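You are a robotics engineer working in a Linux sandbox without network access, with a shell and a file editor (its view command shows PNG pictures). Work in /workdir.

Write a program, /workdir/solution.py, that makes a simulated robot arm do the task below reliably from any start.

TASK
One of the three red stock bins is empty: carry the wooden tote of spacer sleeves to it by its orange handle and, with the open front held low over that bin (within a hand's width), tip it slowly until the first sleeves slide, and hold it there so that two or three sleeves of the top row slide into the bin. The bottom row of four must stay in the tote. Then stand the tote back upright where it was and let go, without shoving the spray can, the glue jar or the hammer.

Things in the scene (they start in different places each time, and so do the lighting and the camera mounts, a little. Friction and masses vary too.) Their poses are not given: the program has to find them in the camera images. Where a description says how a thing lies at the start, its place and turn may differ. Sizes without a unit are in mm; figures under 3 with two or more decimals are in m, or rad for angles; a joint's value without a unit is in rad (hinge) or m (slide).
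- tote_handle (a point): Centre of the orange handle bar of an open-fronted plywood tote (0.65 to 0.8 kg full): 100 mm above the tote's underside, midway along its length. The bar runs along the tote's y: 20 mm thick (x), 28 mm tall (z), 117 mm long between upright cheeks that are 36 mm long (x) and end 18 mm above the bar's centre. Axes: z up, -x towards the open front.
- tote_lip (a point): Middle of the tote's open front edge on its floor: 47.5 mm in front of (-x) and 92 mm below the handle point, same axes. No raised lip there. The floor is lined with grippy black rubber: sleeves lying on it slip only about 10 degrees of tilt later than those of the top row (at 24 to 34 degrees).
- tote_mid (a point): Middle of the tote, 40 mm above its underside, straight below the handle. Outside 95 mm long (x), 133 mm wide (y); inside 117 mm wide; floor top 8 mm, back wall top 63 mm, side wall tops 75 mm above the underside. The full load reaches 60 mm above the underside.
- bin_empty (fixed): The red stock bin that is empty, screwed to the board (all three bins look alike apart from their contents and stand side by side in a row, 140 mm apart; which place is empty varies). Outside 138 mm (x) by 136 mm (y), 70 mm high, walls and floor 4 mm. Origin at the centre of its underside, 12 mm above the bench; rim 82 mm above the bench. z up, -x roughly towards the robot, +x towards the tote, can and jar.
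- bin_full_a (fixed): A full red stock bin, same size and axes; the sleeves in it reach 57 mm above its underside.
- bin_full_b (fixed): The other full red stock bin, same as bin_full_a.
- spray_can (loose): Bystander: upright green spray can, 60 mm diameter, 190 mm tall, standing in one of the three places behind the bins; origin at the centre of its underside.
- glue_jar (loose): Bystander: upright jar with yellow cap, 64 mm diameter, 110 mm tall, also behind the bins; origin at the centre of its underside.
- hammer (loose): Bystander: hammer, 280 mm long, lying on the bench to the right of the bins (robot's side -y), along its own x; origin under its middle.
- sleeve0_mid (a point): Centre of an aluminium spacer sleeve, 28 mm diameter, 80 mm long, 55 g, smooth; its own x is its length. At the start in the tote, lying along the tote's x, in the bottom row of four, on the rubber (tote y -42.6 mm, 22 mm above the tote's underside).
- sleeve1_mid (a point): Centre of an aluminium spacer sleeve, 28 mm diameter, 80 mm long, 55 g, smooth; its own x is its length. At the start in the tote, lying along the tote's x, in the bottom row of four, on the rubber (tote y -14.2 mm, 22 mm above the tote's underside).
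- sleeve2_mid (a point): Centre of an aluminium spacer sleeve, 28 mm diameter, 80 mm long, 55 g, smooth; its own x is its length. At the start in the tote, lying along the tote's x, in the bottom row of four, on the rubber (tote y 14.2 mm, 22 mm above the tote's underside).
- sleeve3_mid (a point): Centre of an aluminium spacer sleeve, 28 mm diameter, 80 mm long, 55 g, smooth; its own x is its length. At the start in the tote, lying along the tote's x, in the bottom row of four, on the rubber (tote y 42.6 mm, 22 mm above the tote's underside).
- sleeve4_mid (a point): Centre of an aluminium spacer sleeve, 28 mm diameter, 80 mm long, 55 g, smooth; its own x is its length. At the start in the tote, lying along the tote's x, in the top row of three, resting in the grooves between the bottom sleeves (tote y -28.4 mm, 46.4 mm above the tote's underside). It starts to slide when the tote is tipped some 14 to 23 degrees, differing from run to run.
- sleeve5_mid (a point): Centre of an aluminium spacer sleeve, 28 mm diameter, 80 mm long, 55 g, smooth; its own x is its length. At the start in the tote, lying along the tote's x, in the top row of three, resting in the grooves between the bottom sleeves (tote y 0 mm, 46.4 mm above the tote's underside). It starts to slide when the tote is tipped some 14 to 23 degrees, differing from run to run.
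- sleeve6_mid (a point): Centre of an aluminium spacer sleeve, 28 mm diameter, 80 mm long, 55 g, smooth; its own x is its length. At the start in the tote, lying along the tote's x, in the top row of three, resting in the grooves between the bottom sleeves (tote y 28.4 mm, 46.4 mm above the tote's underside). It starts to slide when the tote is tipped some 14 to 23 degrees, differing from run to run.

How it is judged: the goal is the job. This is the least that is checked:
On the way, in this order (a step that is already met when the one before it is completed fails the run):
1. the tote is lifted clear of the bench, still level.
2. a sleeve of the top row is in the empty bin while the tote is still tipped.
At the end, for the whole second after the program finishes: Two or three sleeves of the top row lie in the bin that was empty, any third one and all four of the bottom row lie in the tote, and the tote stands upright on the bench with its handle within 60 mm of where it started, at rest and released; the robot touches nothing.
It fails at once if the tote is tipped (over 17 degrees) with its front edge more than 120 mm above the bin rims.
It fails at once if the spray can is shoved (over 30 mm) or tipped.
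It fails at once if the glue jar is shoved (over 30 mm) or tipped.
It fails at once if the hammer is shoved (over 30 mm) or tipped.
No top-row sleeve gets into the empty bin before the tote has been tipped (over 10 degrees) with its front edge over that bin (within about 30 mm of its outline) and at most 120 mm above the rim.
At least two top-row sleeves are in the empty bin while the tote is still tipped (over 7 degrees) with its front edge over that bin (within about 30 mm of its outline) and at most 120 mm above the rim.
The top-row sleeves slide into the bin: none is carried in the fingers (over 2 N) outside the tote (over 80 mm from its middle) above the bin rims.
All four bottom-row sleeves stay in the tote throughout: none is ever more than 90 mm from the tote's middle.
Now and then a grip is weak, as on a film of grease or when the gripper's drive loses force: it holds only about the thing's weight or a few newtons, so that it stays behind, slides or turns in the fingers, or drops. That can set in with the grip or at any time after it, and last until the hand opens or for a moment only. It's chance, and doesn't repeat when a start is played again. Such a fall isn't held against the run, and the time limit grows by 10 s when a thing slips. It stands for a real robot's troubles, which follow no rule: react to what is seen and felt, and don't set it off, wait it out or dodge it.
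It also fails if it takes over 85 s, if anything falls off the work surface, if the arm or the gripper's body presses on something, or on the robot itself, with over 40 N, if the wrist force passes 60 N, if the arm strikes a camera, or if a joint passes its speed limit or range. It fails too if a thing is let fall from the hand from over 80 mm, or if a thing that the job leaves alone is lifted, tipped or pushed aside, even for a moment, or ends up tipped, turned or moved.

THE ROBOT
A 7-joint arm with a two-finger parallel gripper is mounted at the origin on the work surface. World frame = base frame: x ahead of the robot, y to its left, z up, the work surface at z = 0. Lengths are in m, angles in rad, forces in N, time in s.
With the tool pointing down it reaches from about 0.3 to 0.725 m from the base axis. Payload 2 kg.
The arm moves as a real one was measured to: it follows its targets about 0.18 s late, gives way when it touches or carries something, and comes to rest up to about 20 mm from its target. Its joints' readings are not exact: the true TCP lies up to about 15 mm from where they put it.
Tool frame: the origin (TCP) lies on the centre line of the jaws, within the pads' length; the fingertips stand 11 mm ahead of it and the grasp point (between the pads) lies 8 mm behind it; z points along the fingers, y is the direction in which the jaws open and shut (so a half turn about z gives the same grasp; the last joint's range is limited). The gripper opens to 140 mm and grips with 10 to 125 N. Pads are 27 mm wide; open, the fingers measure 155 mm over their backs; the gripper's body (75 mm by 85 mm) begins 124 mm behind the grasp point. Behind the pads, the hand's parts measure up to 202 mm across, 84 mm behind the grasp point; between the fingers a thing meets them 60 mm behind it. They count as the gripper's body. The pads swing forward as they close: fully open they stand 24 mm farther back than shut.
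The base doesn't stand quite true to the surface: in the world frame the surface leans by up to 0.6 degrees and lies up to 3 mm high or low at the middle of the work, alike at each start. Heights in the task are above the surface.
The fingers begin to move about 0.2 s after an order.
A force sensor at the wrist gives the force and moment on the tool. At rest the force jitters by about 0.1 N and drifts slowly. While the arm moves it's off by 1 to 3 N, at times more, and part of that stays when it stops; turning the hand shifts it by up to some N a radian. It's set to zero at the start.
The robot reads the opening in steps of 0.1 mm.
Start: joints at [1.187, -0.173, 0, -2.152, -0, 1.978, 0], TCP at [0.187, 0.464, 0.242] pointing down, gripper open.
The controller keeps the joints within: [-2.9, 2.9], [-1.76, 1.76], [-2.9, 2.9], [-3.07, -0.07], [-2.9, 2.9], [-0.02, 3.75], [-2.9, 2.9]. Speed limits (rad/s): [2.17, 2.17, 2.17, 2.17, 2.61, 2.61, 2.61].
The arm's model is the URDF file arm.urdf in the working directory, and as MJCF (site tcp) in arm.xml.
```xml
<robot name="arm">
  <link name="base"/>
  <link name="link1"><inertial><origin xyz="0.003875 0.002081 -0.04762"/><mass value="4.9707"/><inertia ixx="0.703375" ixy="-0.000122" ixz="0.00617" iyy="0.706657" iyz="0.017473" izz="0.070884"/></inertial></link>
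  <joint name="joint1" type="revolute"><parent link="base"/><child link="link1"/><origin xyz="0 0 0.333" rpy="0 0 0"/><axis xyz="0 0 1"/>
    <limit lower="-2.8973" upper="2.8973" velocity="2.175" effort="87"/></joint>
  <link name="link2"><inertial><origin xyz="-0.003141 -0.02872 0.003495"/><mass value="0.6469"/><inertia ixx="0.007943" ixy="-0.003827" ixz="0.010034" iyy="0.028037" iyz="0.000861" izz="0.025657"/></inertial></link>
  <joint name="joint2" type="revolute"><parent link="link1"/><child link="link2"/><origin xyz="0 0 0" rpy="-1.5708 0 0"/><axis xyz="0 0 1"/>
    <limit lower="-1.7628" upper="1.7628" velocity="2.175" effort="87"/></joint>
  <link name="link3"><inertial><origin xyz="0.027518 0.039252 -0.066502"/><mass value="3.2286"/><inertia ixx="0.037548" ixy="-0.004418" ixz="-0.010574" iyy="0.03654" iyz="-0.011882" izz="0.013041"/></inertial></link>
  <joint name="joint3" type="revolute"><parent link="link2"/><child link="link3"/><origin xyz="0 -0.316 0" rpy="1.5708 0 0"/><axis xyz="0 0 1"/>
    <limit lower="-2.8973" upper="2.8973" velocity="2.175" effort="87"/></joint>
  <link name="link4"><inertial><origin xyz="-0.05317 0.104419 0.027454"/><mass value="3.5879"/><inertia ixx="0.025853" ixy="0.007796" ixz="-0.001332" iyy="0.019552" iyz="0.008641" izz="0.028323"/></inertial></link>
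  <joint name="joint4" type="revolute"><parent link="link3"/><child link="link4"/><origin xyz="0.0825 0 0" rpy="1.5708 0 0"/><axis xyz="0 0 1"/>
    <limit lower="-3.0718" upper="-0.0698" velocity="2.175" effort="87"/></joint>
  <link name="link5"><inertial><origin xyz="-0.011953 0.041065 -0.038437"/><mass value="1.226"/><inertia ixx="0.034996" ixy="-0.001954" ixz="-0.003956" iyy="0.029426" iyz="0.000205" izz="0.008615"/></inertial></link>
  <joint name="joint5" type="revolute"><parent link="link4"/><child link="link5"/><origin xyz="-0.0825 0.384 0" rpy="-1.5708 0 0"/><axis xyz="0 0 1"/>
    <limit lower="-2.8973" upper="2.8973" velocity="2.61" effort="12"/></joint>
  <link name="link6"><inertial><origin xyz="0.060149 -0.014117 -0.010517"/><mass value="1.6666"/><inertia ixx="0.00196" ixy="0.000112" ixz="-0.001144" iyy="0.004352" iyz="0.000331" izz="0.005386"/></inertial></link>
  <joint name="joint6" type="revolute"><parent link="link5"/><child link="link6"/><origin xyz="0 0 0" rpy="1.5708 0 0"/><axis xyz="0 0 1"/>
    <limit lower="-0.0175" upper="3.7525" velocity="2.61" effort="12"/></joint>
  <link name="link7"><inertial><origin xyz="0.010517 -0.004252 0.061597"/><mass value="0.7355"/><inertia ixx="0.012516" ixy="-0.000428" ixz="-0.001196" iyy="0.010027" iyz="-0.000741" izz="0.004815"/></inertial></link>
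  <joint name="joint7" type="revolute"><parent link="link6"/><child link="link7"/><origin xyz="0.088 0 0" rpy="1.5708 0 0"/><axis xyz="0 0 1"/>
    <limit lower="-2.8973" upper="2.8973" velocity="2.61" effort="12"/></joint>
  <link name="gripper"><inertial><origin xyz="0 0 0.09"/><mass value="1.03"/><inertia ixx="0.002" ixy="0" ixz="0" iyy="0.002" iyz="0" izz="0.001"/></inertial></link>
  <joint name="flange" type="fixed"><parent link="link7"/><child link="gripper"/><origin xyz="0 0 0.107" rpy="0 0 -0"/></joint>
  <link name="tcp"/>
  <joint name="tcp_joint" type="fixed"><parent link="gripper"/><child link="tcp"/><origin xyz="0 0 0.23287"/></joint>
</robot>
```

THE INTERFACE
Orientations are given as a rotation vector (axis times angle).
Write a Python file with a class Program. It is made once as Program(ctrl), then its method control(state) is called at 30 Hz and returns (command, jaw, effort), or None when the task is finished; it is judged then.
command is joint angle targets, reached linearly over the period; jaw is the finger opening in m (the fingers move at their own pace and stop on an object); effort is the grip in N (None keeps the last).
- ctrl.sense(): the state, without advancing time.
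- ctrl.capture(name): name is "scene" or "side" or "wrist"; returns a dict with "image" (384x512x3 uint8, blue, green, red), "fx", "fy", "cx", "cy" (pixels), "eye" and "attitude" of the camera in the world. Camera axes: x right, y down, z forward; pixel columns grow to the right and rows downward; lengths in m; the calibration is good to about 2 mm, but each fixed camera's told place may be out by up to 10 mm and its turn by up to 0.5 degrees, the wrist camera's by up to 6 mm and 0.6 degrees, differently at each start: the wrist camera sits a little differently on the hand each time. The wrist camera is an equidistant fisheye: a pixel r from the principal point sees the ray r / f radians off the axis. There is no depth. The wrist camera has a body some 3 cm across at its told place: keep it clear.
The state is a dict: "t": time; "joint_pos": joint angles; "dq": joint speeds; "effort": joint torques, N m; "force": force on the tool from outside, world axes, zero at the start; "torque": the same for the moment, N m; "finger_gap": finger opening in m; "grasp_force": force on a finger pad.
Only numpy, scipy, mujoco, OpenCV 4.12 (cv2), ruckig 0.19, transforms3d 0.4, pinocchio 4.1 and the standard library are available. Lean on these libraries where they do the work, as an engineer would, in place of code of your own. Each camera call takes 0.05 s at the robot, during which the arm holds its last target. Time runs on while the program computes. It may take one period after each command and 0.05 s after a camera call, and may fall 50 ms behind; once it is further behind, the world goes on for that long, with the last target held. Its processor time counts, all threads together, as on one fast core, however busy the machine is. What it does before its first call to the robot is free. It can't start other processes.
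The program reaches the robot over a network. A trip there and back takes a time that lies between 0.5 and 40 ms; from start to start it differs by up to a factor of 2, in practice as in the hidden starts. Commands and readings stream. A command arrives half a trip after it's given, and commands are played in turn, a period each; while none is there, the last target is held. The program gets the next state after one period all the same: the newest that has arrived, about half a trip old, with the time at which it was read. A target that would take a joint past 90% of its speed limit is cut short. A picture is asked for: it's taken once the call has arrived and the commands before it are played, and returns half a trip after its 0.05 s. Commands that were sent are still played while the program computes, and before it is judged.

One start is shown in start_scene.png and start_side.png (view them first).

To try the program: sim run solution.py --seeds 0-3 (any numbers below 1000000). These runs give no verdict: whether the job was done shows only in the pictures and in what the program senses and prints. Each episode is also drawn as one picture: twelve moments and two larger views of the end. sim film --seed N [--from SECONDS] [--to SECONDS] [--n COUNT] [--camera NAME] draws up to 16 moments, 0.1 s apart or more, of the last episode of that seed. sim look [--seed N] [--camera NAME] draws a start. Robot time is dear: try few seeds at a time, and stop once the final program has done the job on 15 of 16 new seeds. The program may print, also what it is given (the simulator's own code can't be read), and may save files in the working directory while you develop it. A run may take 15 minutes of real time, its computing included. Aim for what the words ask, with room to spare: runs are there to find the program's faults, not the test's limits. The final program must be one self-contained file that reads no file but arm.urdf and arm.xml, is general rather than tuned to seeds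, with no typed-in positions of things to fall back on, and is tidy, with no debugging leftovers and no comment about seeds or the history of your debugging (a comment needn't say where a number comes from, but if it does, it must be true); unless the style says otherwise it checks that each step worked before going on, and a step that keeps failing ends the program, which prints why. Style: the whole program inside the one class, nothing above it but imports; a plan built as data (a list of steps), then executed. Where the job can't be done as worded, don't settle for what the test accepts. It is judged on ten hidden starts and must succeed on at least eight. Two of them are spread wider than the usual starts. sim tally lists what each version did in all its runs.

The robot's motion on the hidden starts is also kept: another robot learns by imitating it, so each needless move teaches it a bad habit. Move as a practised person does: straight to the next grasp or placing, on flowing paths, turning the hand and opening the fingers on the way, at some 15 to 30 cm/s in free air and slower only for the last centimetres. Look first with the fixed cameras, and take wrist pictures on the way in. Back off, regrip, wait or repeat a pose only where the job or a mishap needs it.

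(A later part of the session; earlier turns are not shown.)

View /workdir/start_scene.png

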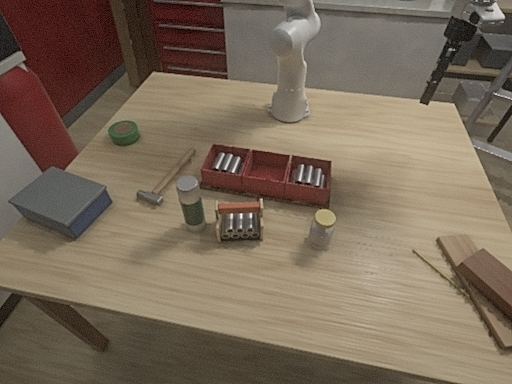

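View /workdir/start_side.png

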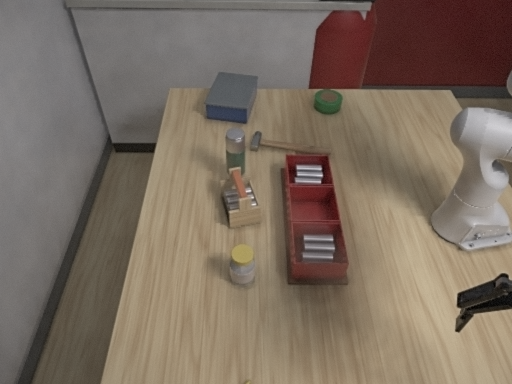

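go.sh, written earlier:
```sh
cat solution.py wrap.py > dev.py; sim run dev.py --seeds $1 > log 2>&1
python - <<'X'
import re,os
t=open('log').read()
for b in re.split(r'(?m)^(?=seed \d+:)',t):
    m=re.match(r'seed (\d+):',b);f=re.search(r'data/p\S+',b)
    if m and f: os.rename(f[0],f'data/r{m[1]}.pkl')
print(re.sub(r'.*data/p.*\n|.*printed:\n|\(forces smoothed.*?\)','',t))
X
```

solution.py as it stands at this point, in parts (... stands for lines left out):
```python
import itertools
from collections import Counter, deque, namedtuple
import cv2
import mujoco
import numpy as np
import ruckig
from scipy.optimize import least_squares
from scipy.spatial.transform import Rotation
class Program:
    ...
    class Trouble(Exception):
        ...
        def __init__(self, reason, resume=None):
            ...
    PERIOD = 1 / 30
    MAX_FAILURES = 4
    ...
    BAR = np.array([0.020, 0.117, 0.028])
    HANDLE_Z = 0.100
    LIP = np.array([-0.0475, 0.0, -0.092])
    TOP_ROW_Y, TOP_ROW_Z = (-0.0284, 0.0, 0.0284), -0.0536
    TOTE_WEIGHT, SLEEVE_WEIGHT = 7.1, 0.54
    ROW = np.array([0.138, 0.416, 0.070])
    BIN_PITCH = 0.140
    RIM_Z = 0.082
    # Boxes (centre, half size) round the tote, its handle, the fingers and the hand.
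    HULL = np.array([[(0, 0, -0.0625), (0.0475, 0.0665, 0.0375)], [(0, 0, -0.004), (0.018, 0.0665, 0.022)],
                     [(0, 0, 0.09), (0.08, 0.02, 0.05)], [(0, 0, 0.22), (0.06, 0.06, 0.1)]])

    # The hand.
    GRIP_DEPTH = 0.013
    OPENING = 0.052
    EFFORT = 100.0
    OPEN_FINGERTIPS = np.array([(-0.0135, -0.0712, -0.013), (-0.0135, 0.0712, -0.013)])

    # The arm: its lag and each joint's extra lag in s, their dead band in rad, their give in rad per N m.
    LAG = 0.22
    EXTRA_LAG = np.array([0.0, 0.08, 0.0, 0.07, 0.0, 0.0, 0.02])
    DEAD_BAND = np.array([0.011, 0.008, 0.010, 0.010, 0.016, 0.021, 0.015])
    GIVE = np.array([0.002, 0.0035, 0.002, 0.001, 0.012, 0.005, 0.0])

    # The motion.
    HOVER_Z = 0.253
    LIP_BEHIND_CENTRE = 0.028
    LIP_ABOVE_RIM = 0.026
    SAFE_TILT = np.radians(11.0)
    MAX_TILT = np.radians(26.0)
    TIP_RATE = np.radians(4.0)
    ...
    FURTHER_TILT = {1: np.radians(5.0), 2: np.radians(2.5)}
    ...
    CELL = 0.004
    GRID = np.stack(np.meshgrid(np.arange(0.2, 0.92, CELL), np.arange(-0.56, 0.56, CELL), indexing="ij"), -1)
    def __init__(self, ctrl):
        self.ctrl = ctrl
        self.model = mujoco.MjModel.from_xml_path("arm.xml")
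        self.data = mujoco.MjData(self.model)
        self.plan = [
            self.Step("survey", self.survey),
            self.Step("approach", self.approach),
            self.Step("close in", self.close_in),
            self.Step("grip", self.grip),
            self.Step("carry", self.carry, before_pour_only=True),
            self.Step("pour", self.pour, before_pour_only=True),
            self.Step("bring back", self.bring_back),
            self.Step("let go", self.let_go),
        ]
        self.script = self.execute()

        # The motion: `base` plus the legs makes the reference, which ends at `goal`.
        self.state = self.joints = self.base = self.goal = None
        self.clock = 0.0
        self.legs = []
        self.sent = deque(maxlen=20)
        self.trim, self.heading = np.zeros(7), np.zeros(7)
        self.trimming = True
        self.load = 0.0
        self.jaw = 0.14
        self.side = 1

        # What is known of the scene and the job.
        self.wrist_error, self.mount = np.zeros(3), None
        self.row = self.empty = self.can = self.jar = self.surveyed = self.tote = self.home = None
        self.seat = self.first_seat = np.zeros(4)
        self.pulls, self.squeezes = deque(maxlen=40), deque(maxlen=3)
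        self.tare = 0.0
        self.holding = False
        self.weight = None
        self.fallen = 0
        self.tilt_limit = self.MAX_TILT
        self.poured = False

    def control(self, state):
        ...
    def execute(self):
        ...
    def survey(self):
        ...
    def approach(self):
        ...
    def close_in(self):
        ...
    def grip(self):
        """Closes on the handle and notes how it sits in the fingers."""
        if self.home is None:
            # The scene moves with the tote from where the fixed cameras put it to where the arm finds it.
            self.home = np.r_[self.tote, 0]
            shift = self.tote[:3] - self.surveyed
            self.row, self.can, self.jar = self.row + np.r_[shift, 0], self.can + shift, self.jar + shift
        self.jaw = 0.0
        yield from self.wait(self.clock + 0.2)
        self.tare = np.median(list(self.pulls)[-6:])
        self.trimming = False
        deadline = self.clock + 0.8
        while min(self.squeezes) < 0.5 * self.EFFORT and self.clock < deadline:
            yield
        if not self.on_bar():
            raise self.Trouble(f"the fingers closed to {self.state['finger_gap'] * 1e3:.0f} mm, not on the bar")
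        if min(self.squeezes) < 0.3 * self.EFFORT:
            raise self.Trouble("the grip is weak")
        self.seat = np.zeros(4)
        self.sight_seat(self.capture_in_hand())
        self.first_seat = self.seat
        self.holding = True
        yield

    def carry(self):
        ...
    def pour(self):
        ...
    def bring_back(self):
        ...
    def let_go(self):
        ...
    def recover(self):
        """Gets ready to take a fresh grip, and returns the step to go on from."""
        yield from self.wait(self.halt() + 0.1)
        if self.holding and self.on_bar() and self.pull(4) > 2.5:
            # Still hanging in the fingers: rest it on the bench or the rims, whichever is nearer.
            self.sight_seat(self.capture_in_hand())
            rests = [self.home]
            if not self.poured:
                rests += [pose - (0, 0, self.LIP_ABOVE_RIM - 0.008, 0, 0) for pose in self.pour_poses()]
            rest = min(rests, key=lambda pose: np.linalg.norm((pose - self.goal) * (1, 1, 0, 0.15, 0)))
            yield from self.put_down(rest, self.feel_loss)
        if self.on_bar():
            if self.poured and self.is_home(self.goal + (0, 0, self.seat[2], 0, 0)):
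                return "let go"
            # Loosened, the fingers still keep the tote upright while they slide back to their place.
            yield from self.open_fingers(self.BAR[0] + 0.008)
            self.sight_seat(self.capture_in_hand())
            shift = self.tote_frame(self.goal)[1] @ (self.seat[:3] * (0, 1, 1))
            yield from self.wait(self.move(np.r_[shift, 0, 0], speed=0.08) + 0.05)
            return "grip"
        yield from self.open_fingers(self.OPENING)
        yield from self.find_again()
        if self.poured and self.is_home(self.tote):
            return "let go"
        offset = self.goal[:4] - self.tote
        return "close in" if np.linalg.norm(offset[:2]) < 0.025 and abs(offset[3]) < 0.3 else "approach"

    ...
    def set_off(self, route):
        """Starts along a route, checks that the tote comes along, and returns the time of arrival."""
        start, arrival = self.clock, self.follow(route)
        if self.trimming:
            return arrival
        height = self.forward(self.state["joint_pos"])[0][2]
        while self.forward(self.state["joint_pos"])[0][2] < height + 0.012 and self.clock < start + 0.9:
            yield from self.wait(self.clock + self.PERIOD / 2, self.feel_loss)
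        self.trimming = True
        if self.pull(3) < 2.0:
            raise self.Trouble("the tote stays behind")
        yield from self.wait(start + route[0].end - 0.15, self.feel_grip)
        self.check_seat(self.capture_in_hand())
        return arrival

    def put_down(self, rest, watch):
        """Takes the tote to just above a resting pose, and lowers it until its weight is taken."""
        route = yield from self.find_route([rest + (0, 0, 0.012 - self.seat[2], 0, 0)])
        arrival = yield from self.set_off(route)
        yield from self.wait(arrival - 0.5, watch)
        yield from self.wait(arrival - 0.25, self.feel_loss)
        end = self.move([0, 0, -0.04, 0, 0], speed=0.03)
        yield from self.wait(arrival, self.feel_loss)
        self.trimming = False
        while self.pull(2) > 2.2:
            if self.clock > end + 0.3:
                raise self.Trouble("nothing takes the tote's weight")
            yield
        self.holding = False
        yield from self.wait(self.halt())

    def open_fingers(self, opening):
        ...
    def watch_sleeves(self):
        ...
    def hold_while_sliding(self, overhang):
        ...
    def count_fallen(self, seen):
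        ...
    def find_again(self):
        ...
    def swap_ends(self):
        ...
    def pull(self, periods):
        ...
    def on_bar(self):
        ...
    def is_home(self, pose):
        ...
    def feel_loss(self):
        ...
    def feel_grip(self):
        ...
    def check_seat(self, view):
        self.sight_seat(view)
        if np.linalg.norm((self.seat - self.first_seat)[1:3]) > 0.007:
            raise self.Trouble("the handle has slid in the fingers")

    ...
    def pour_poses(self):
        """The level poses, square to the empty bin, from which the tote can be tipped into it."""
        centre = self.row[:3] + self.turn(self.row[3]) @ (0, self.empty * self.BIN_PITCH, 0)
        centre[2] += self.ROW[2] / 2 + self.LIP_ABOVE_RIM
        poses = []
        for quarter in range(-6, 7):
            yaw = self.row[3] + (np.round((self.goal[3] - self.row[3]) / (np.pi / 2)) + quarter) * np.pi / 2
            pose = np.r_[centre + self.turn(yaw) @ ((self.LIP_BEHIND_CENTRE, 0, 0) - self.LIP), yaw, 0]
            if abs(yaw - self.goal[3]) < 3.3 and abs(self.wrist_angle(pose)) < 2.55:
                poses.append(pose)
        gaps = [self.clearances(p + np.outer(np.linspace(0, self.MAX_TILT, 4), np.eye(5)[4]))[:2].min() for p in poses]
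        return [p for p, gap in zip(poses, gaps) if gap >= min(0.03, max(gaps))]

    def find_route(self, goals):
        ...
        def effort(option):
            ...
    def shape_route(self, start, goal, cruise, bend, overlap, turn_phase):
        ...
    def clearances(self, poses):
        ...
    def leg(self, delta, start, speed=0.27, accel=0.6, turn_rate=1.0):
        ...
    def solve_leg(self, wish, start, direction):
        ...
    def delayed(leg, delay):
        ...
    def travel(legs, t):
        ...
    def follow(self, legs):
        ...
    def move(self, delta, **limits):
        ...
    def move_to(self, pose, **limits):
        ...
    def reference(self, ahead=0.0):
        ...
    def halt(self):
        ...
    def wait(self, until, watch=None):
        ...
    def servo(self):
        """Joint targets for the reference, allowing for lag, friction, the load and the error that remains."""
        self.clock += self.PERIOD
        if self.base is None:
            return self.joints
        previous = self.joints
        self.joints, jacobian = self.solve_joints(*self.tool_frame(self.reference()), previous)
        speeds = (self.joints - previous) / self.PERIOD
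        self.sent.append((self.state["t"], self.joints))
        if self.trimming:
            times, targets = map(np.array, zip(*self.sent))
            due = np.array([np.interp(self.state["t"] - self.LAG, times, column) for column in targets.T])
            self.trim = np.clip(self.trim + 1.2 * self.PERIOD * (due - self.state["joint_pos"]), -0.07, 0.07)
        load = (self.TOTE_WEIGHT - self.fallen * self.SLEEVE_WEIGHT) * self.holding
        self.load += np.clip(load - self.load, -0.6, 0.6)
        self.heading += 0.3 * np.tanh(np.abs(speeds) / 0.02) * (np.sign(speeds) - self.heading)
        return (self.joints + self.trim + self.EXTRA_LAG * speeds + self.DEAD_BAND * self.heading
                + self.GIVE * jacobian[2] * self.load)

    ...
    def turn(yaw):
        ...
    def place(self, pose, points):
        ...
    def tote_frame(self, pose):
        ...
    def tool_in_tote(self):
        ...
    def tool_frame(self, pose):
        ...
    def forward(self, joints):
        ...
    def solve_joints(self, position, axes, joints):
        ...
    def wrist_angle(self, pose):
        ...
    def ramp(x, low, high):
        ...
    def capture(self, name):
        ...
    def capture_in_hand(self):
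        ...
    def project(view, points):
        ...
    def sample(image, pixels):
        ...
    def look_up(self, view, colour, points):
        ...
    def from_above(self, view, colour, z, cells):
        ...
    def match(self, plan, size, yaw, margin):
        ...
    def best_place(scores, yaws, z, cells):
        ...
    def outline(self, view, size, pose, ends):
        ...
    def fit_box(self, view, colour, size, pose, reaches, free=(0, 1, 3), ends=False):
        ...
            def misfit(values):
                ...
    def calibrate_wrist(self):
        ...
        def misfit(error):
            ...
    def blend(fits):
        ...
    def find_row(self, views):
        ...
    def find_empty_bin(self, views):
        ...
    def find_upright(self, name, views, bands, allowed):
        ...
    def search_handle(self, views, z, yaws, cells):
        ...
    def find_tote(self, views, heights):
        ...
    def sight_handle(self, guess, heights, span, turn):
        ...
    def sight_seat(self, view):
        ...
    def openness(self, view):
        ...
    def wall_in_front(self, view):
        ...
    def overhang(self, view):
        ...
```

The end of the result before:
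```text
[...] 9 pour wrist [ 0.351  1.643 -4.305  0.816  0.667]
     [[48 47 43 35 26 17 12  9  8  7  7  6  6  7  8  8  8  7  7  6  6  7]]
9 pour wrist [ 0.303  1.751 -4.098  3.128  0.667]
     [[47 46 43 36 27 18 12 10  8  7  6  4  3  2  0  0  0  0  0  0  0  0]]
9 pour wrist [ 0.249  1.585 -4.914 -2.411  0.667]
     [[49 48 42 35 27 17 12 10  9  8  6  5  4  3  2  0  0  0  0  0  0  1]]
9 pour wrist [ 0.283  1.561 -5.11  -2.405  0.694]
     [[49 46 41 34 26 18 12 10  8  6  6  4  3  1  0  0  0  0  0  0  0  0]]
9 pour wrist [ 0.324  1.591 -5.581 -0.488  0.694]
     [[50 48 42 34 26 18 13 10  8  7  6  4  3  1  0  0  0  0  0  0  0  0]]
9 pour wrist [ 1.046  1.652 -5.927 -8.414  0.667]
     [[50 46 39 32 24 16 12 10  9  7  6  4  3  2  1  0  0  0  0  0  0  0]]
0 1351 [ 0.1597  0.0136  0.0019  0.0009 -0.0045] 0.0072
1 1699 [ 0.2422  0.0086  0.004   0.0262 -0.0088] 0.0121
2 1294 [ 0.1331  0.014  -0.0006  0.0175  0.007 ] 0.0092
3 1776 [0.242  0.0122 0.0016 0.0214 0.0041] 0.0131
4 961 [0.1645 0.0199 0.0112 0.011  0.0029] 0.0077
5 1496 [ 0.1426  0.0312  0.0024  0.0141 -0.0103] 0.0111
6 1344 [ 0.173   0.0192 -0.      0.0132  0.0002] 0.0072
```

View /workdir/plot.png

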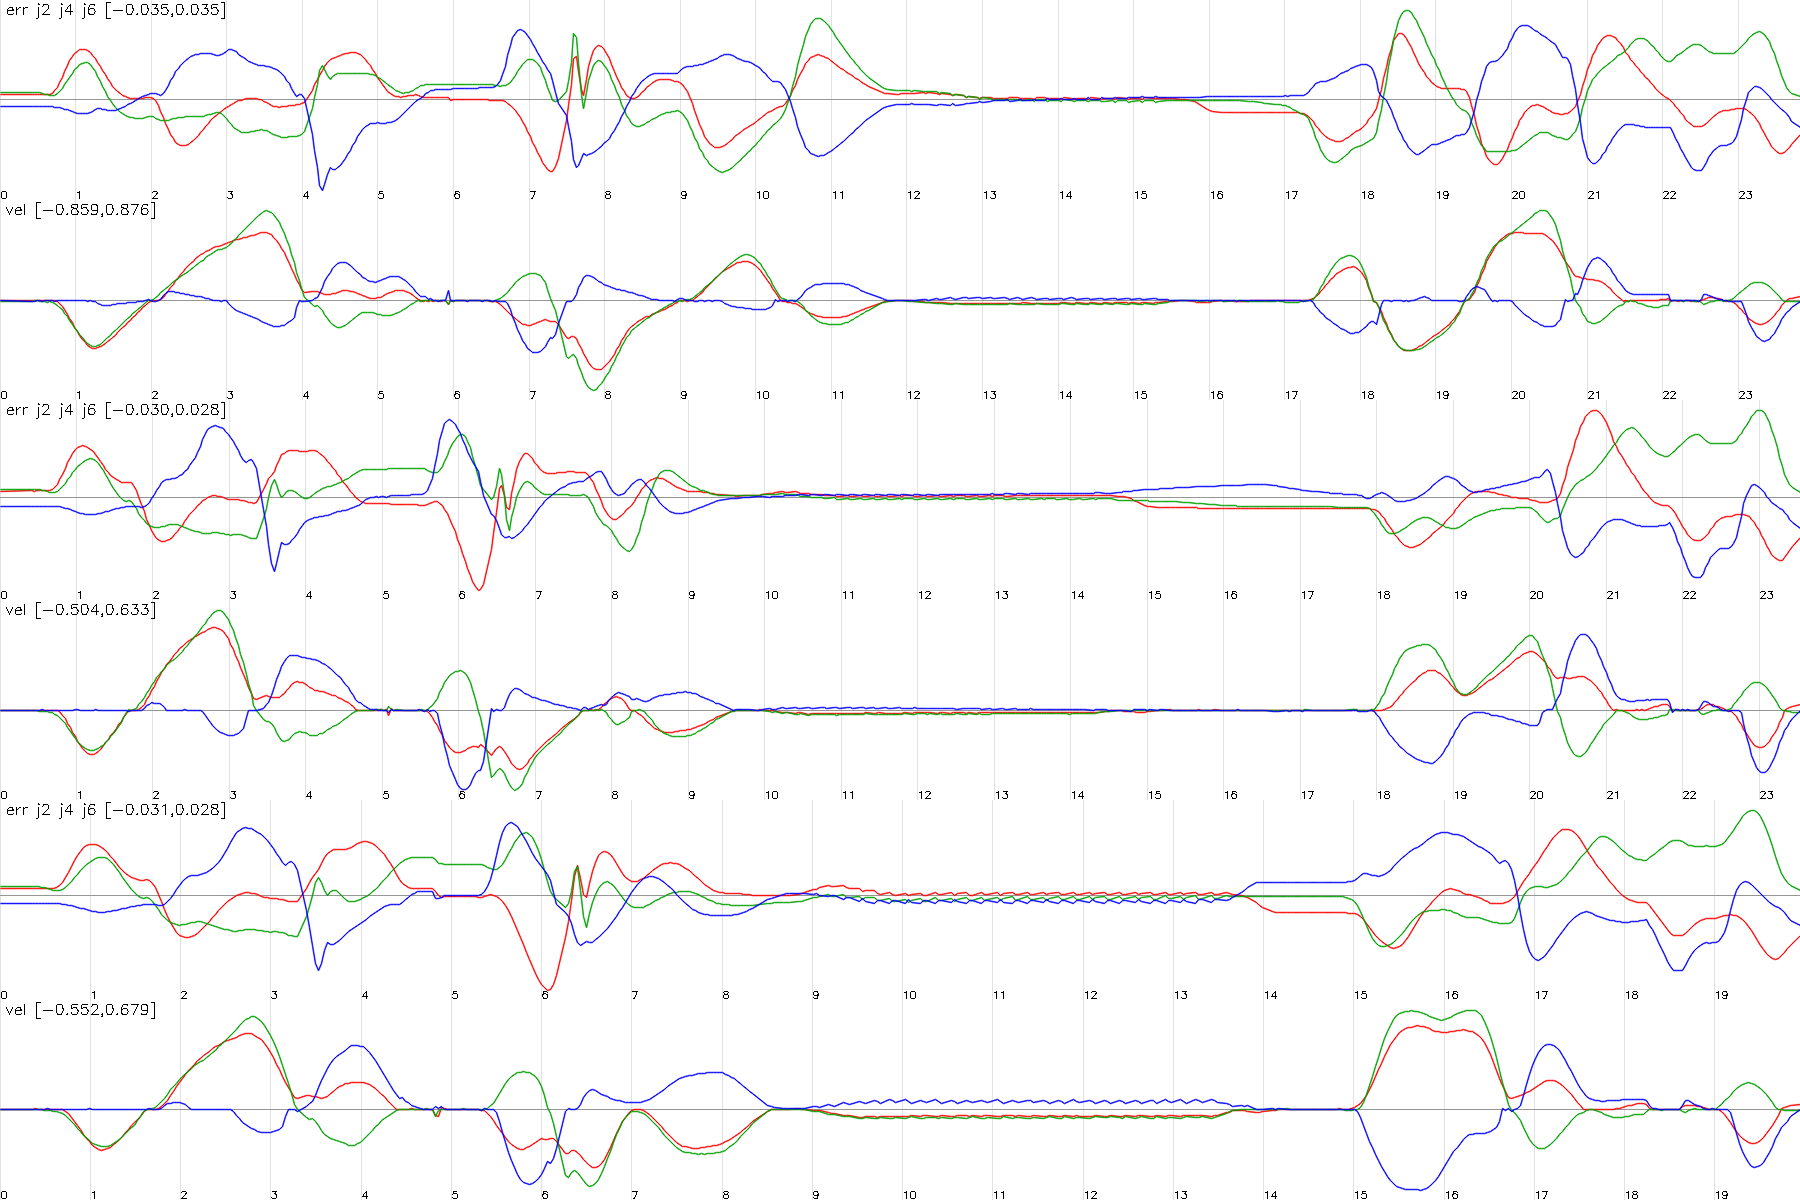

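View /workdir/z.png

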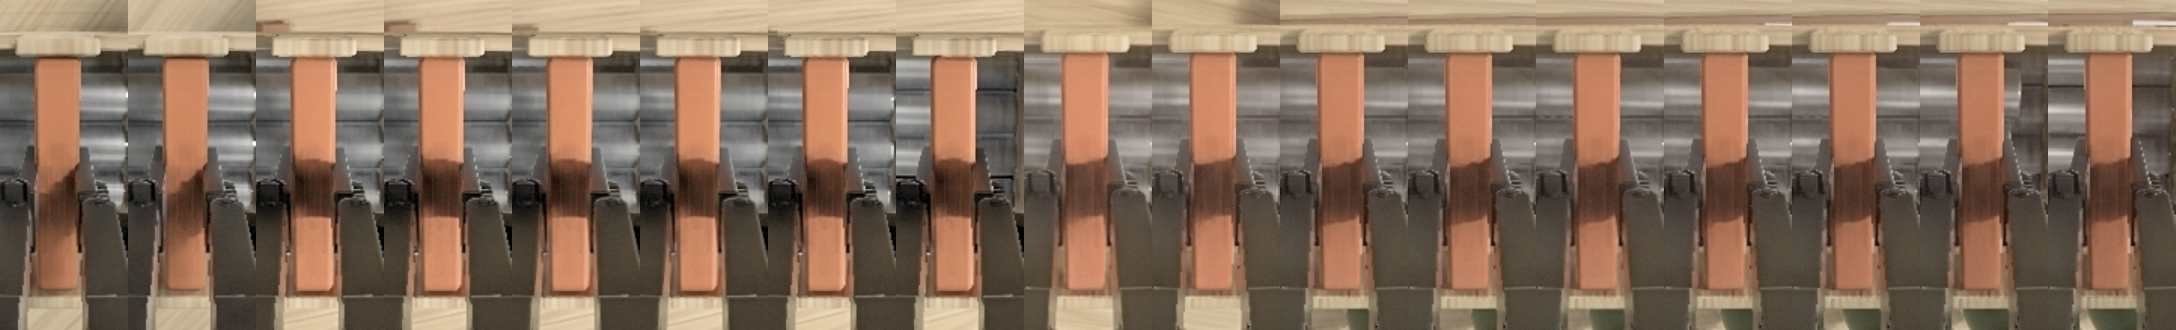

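```bash
cd /workdir; python - <<'E'
s=open('solution.py').read()
def rep(a,b):
    global s
    assert s.count(a)==1,a;s=s.replace(a,b)
rep('''        if self.trimming:
            times, targets = map(np.array, zip(*self.sent))
            due = np.array([np.interp(self.state["t"] - self.LAG, times, column) for column in targets.T])
            self.trim = np.clip(self.trim + 1.2 * self.PERIOD * (due - self.state["joint_pos"]), -0.07, 0.07)
''','''        times, targets = map(np.array, zip(*self.sent))
        due = np.array([np.interp(self.state["t"] - self.LAG, times, column) for column in targets.T])
        error = np.clip(due - self.state["joint_pos"], -0.04, 0.04)
        if not self.resting:
            self.trim = np.clip(self.trim + 1.6 * self.PERIOD * error, -0.06, 0.06)
''')
rep('(self.joints + self.trim + self.EXTRA_LAG * speeds + self.DEAD_BAND * self.heading\n                + self.GIVE','(self.joints + 0.7 * error + self.trim + self.EXTRA_LAG * speeds + self.DEAD_BAND * self.heading\n                + self.GIVE')
rep('        if self.trimming:\n            return arrival','        if not self.resting:\n            return arrival')
s=s.replace('self.trimming = True','self.resting = False').replace('self.trimming = False','self.resting = True')
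rep('[0.011, 0.008, 0.010, 0.010, 0.016, 0.021, 0.015]','[0.011, 0.008, 0.010, 0.010, 0.016, 0.025, 0.015]')
rep('[0.002, 0.0035,','[0.002, 0.003,')
rep('route[0].end - 0.15','route[0].end - 0.4')
rep('[1:3]) > 0.007','[1:3]) > 0.009')
rep('((self.LIP_BEHIND_CENTRE, 0, 0) - self.LIP), yaw, 0]','((self.LIP_BEHIND_CENTRE, 0, 0) - self.LIP - self.seat[:3]), yaw, 0]')
rep('''rests += [pose - (0, 0, self.LIP_ABOVE_RIM - 0.008, 0, 0) for pose in self.pour_poses()]''','''rests += [pose - (0, 0, self.LIP_ABOVE_RIM - 0.008 - self.seat[2], 0, 0) for pose in self.pour_poses()]''')
rep('GRIP_DEPTH = 0.013','GRIP_DEPTH = 0.014')
open('solution.py','w').write(s)
E
cat > fault.py <<'E'

_Q = Program
class Program(_Q):
    t0=None; n=0
    def control(s, st):
        step,delay,ticks=FAULT
        if s.step==step and s.t0 is None: s.t0=st['t']
        on=s.t0 is not None and st['t']>s.t0+delay
        if on and s.n<ticks+10 and s.jaw==0 and st['finger_gap']>.012: st=dict(st,finger_gap=.018,grasp_force=100.)
        r=_Q.control(s,st)
        if on and r is not None:
            s.n+=1
            if s.n==1: print('FAULT',st['t'])
            if s.n<=ticks and s.jaw==0: r=(r[0],.0215,r[2])
        return r
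E
sed -i 's/^cat solution.py wrap.py > dev.py;/cat solution.py wrap.py > dev.py; [ -n "$2" ] \&\& { echo "FAULT=$2" >> dev.py; cat fault.py >> dev.py; };/' go.sh
bash go.sh 4 "('grip',0.3,25)"; bash go.sh 5 "('pour',2.0,2)"; bash go.sh 13 "('carry',0.9,15)"
```

```text
seed 4: ran (25.62 s, 0.11 s of it while the program computed)
  peaks : {'wrist_N': 9.67, 'joint_speed': 0.55}
    wrist error [ 1.   2.8 -4.7]
    front [np.float64(0.0), np.float64(-0.27)]
    handle [0.6635 0.1374 0.1135 1.6063] [18. -8. 13. 40.] 0.97
    FAULT 4.9083
    route (2, np.float64(-7.9674279163784805), 0.0, None, 0.55, 1, array([0.21020419, 0.02246129, 0.018     ]))
    5.7 s, carry: the tote's weight is off the hand
    route (6, np.float64(-7.9674279163784805), 0.03, None, 0.55, 0, array([0.21020419, 0.02759645, 0.018     ]))
    lost 3.0 True 20.3 18.5
    route (6, np.float64(7.9674279163784805), 0.03, None, 0.55, 0, array([0.21020419, 0.03184129, 0.01617755]))
    handle [0.6615 0.1356 0.1139 1.6134] [-2. -2.  0.  7.] 1.0
    Finished: 3 sleeves poured by weight, and the tote is back.
    seats [ 0.5  2.8 -2.3  9.1  0.8] [ -0.4  -2.  -87.5   5.4   0.7] [ 1.   5.9  5.7 35.6  1. ]
seed 4 drawn, picture: /workdir/pics/film_40_4.png
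1 run

seed 5: ran (34.85 s, 0.12 s of it while the program computed)
  peaks : {'wrist_N': 10.28, 'joint_speed': 0.46}
    wrist error [-0.7  5.3 -2.2]
    front [np.float64(-0.01), np.float64(-0.34)]
    handle [0.6243 0.046  0.1126 1.3596] [ 8. -4. 13. -4.] 0.94
    route (0, np.float64(9.373509825735312), 0.0, None, 0.55, 0, array([0.08959836, 0.0945437 , 0.018     ]))
    FAULT 8.9833
    9.3 s, pour: the handle has slid in the fingers
    handle [ 0.4394 -0.0035  0.1938  1.5337] [ -3.  -5. -74.  11.] 0.97
    route (0, np.float64(-0.6041439050613715), 0.0, None, 0.55, 0, array([ 0.16212033,  0.23892582, -0.00266156]))
    lost -0.2 False 11.0 16.2
    lost 0.49 False 11.0 17.1
    lost 2.14 True 15.5 22.8
    lost 0.47 True 16.4 25.1
    route (0, np.float64(-9.373509825735312), 0.0, None, 0.55, 0, array([0.08959836, 0.10170869, 0.0170723 ]))
    handle [0.6257 0.0445 0.1104 1.3495] [  1.  -2.  -2. -10.] 1.0
    Finished: 2 sleeves poured by weight, and the tote is back.
    seats [ 0.1  2.5 -5.7 12.4  0.7] [ -0.3   1.2 -37.  -18.2   0.6] [ 1.4  6.1 -1.6 35.2  0.8]
seed 5 drawn, picture: /workdir/pics/film_41_5.png
1 run

seed 13: ran (27.84 s, 0.05 s of it while the program computed)
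  peaks : {'wrist_N': 9.26, 'joint_speed': 0.39}
    wrist error [-2.7  0.3  2.2]
    front [np.float64(-0.39), np.float64(0.0)]
    handle [0.5807 0.2736 0.1144 3.0508] [16. -5. 14. 13.] 0.94
    route (0, np.float64(1.6057684444938247), 0.0, None, 0.55, 0, array([0.09105511, 0.16577113, 0.018     ]))
    FAULT 5.5167
    5.9 s, carry: the tote's weight is off the hand
    handle [0.5414 0.2413 0.1141 3.0656] [  23.   97. -112.  -15.] 0.86
    handle [0.5442 0.2429 0.114  3.0776] [ 3.  2. -0. 12.] 0.92
    route (0, np.float64(0.07328453635050175), 0.0, None, 0.55, 0, array([0.10065747, 0.16520488, 0.018     ]))
    lost 2.82 True 17.9 20.6
    route (0, np.float64(-1.6057684444938247), 0.0, None, 0.55, 0, array([0.08797163, 0.16113789, 0.026     ]))
    handle [0.5836 0.2748 0.1139 3.0475] [ 3.  1. -0. -3.] 0.92
    Finished: 3 sleeves poured by weight, and the tote is back.
    seats [-0.2  0.  -3.6 11.4  0.8] [-0.3 -3.4 -4.5 10.   0.7] [ 0.7  0.  -3.1 37.8  0.8]
seed 13 drawn, picture: /workdir/pics/film_42_13.png
1 run
```

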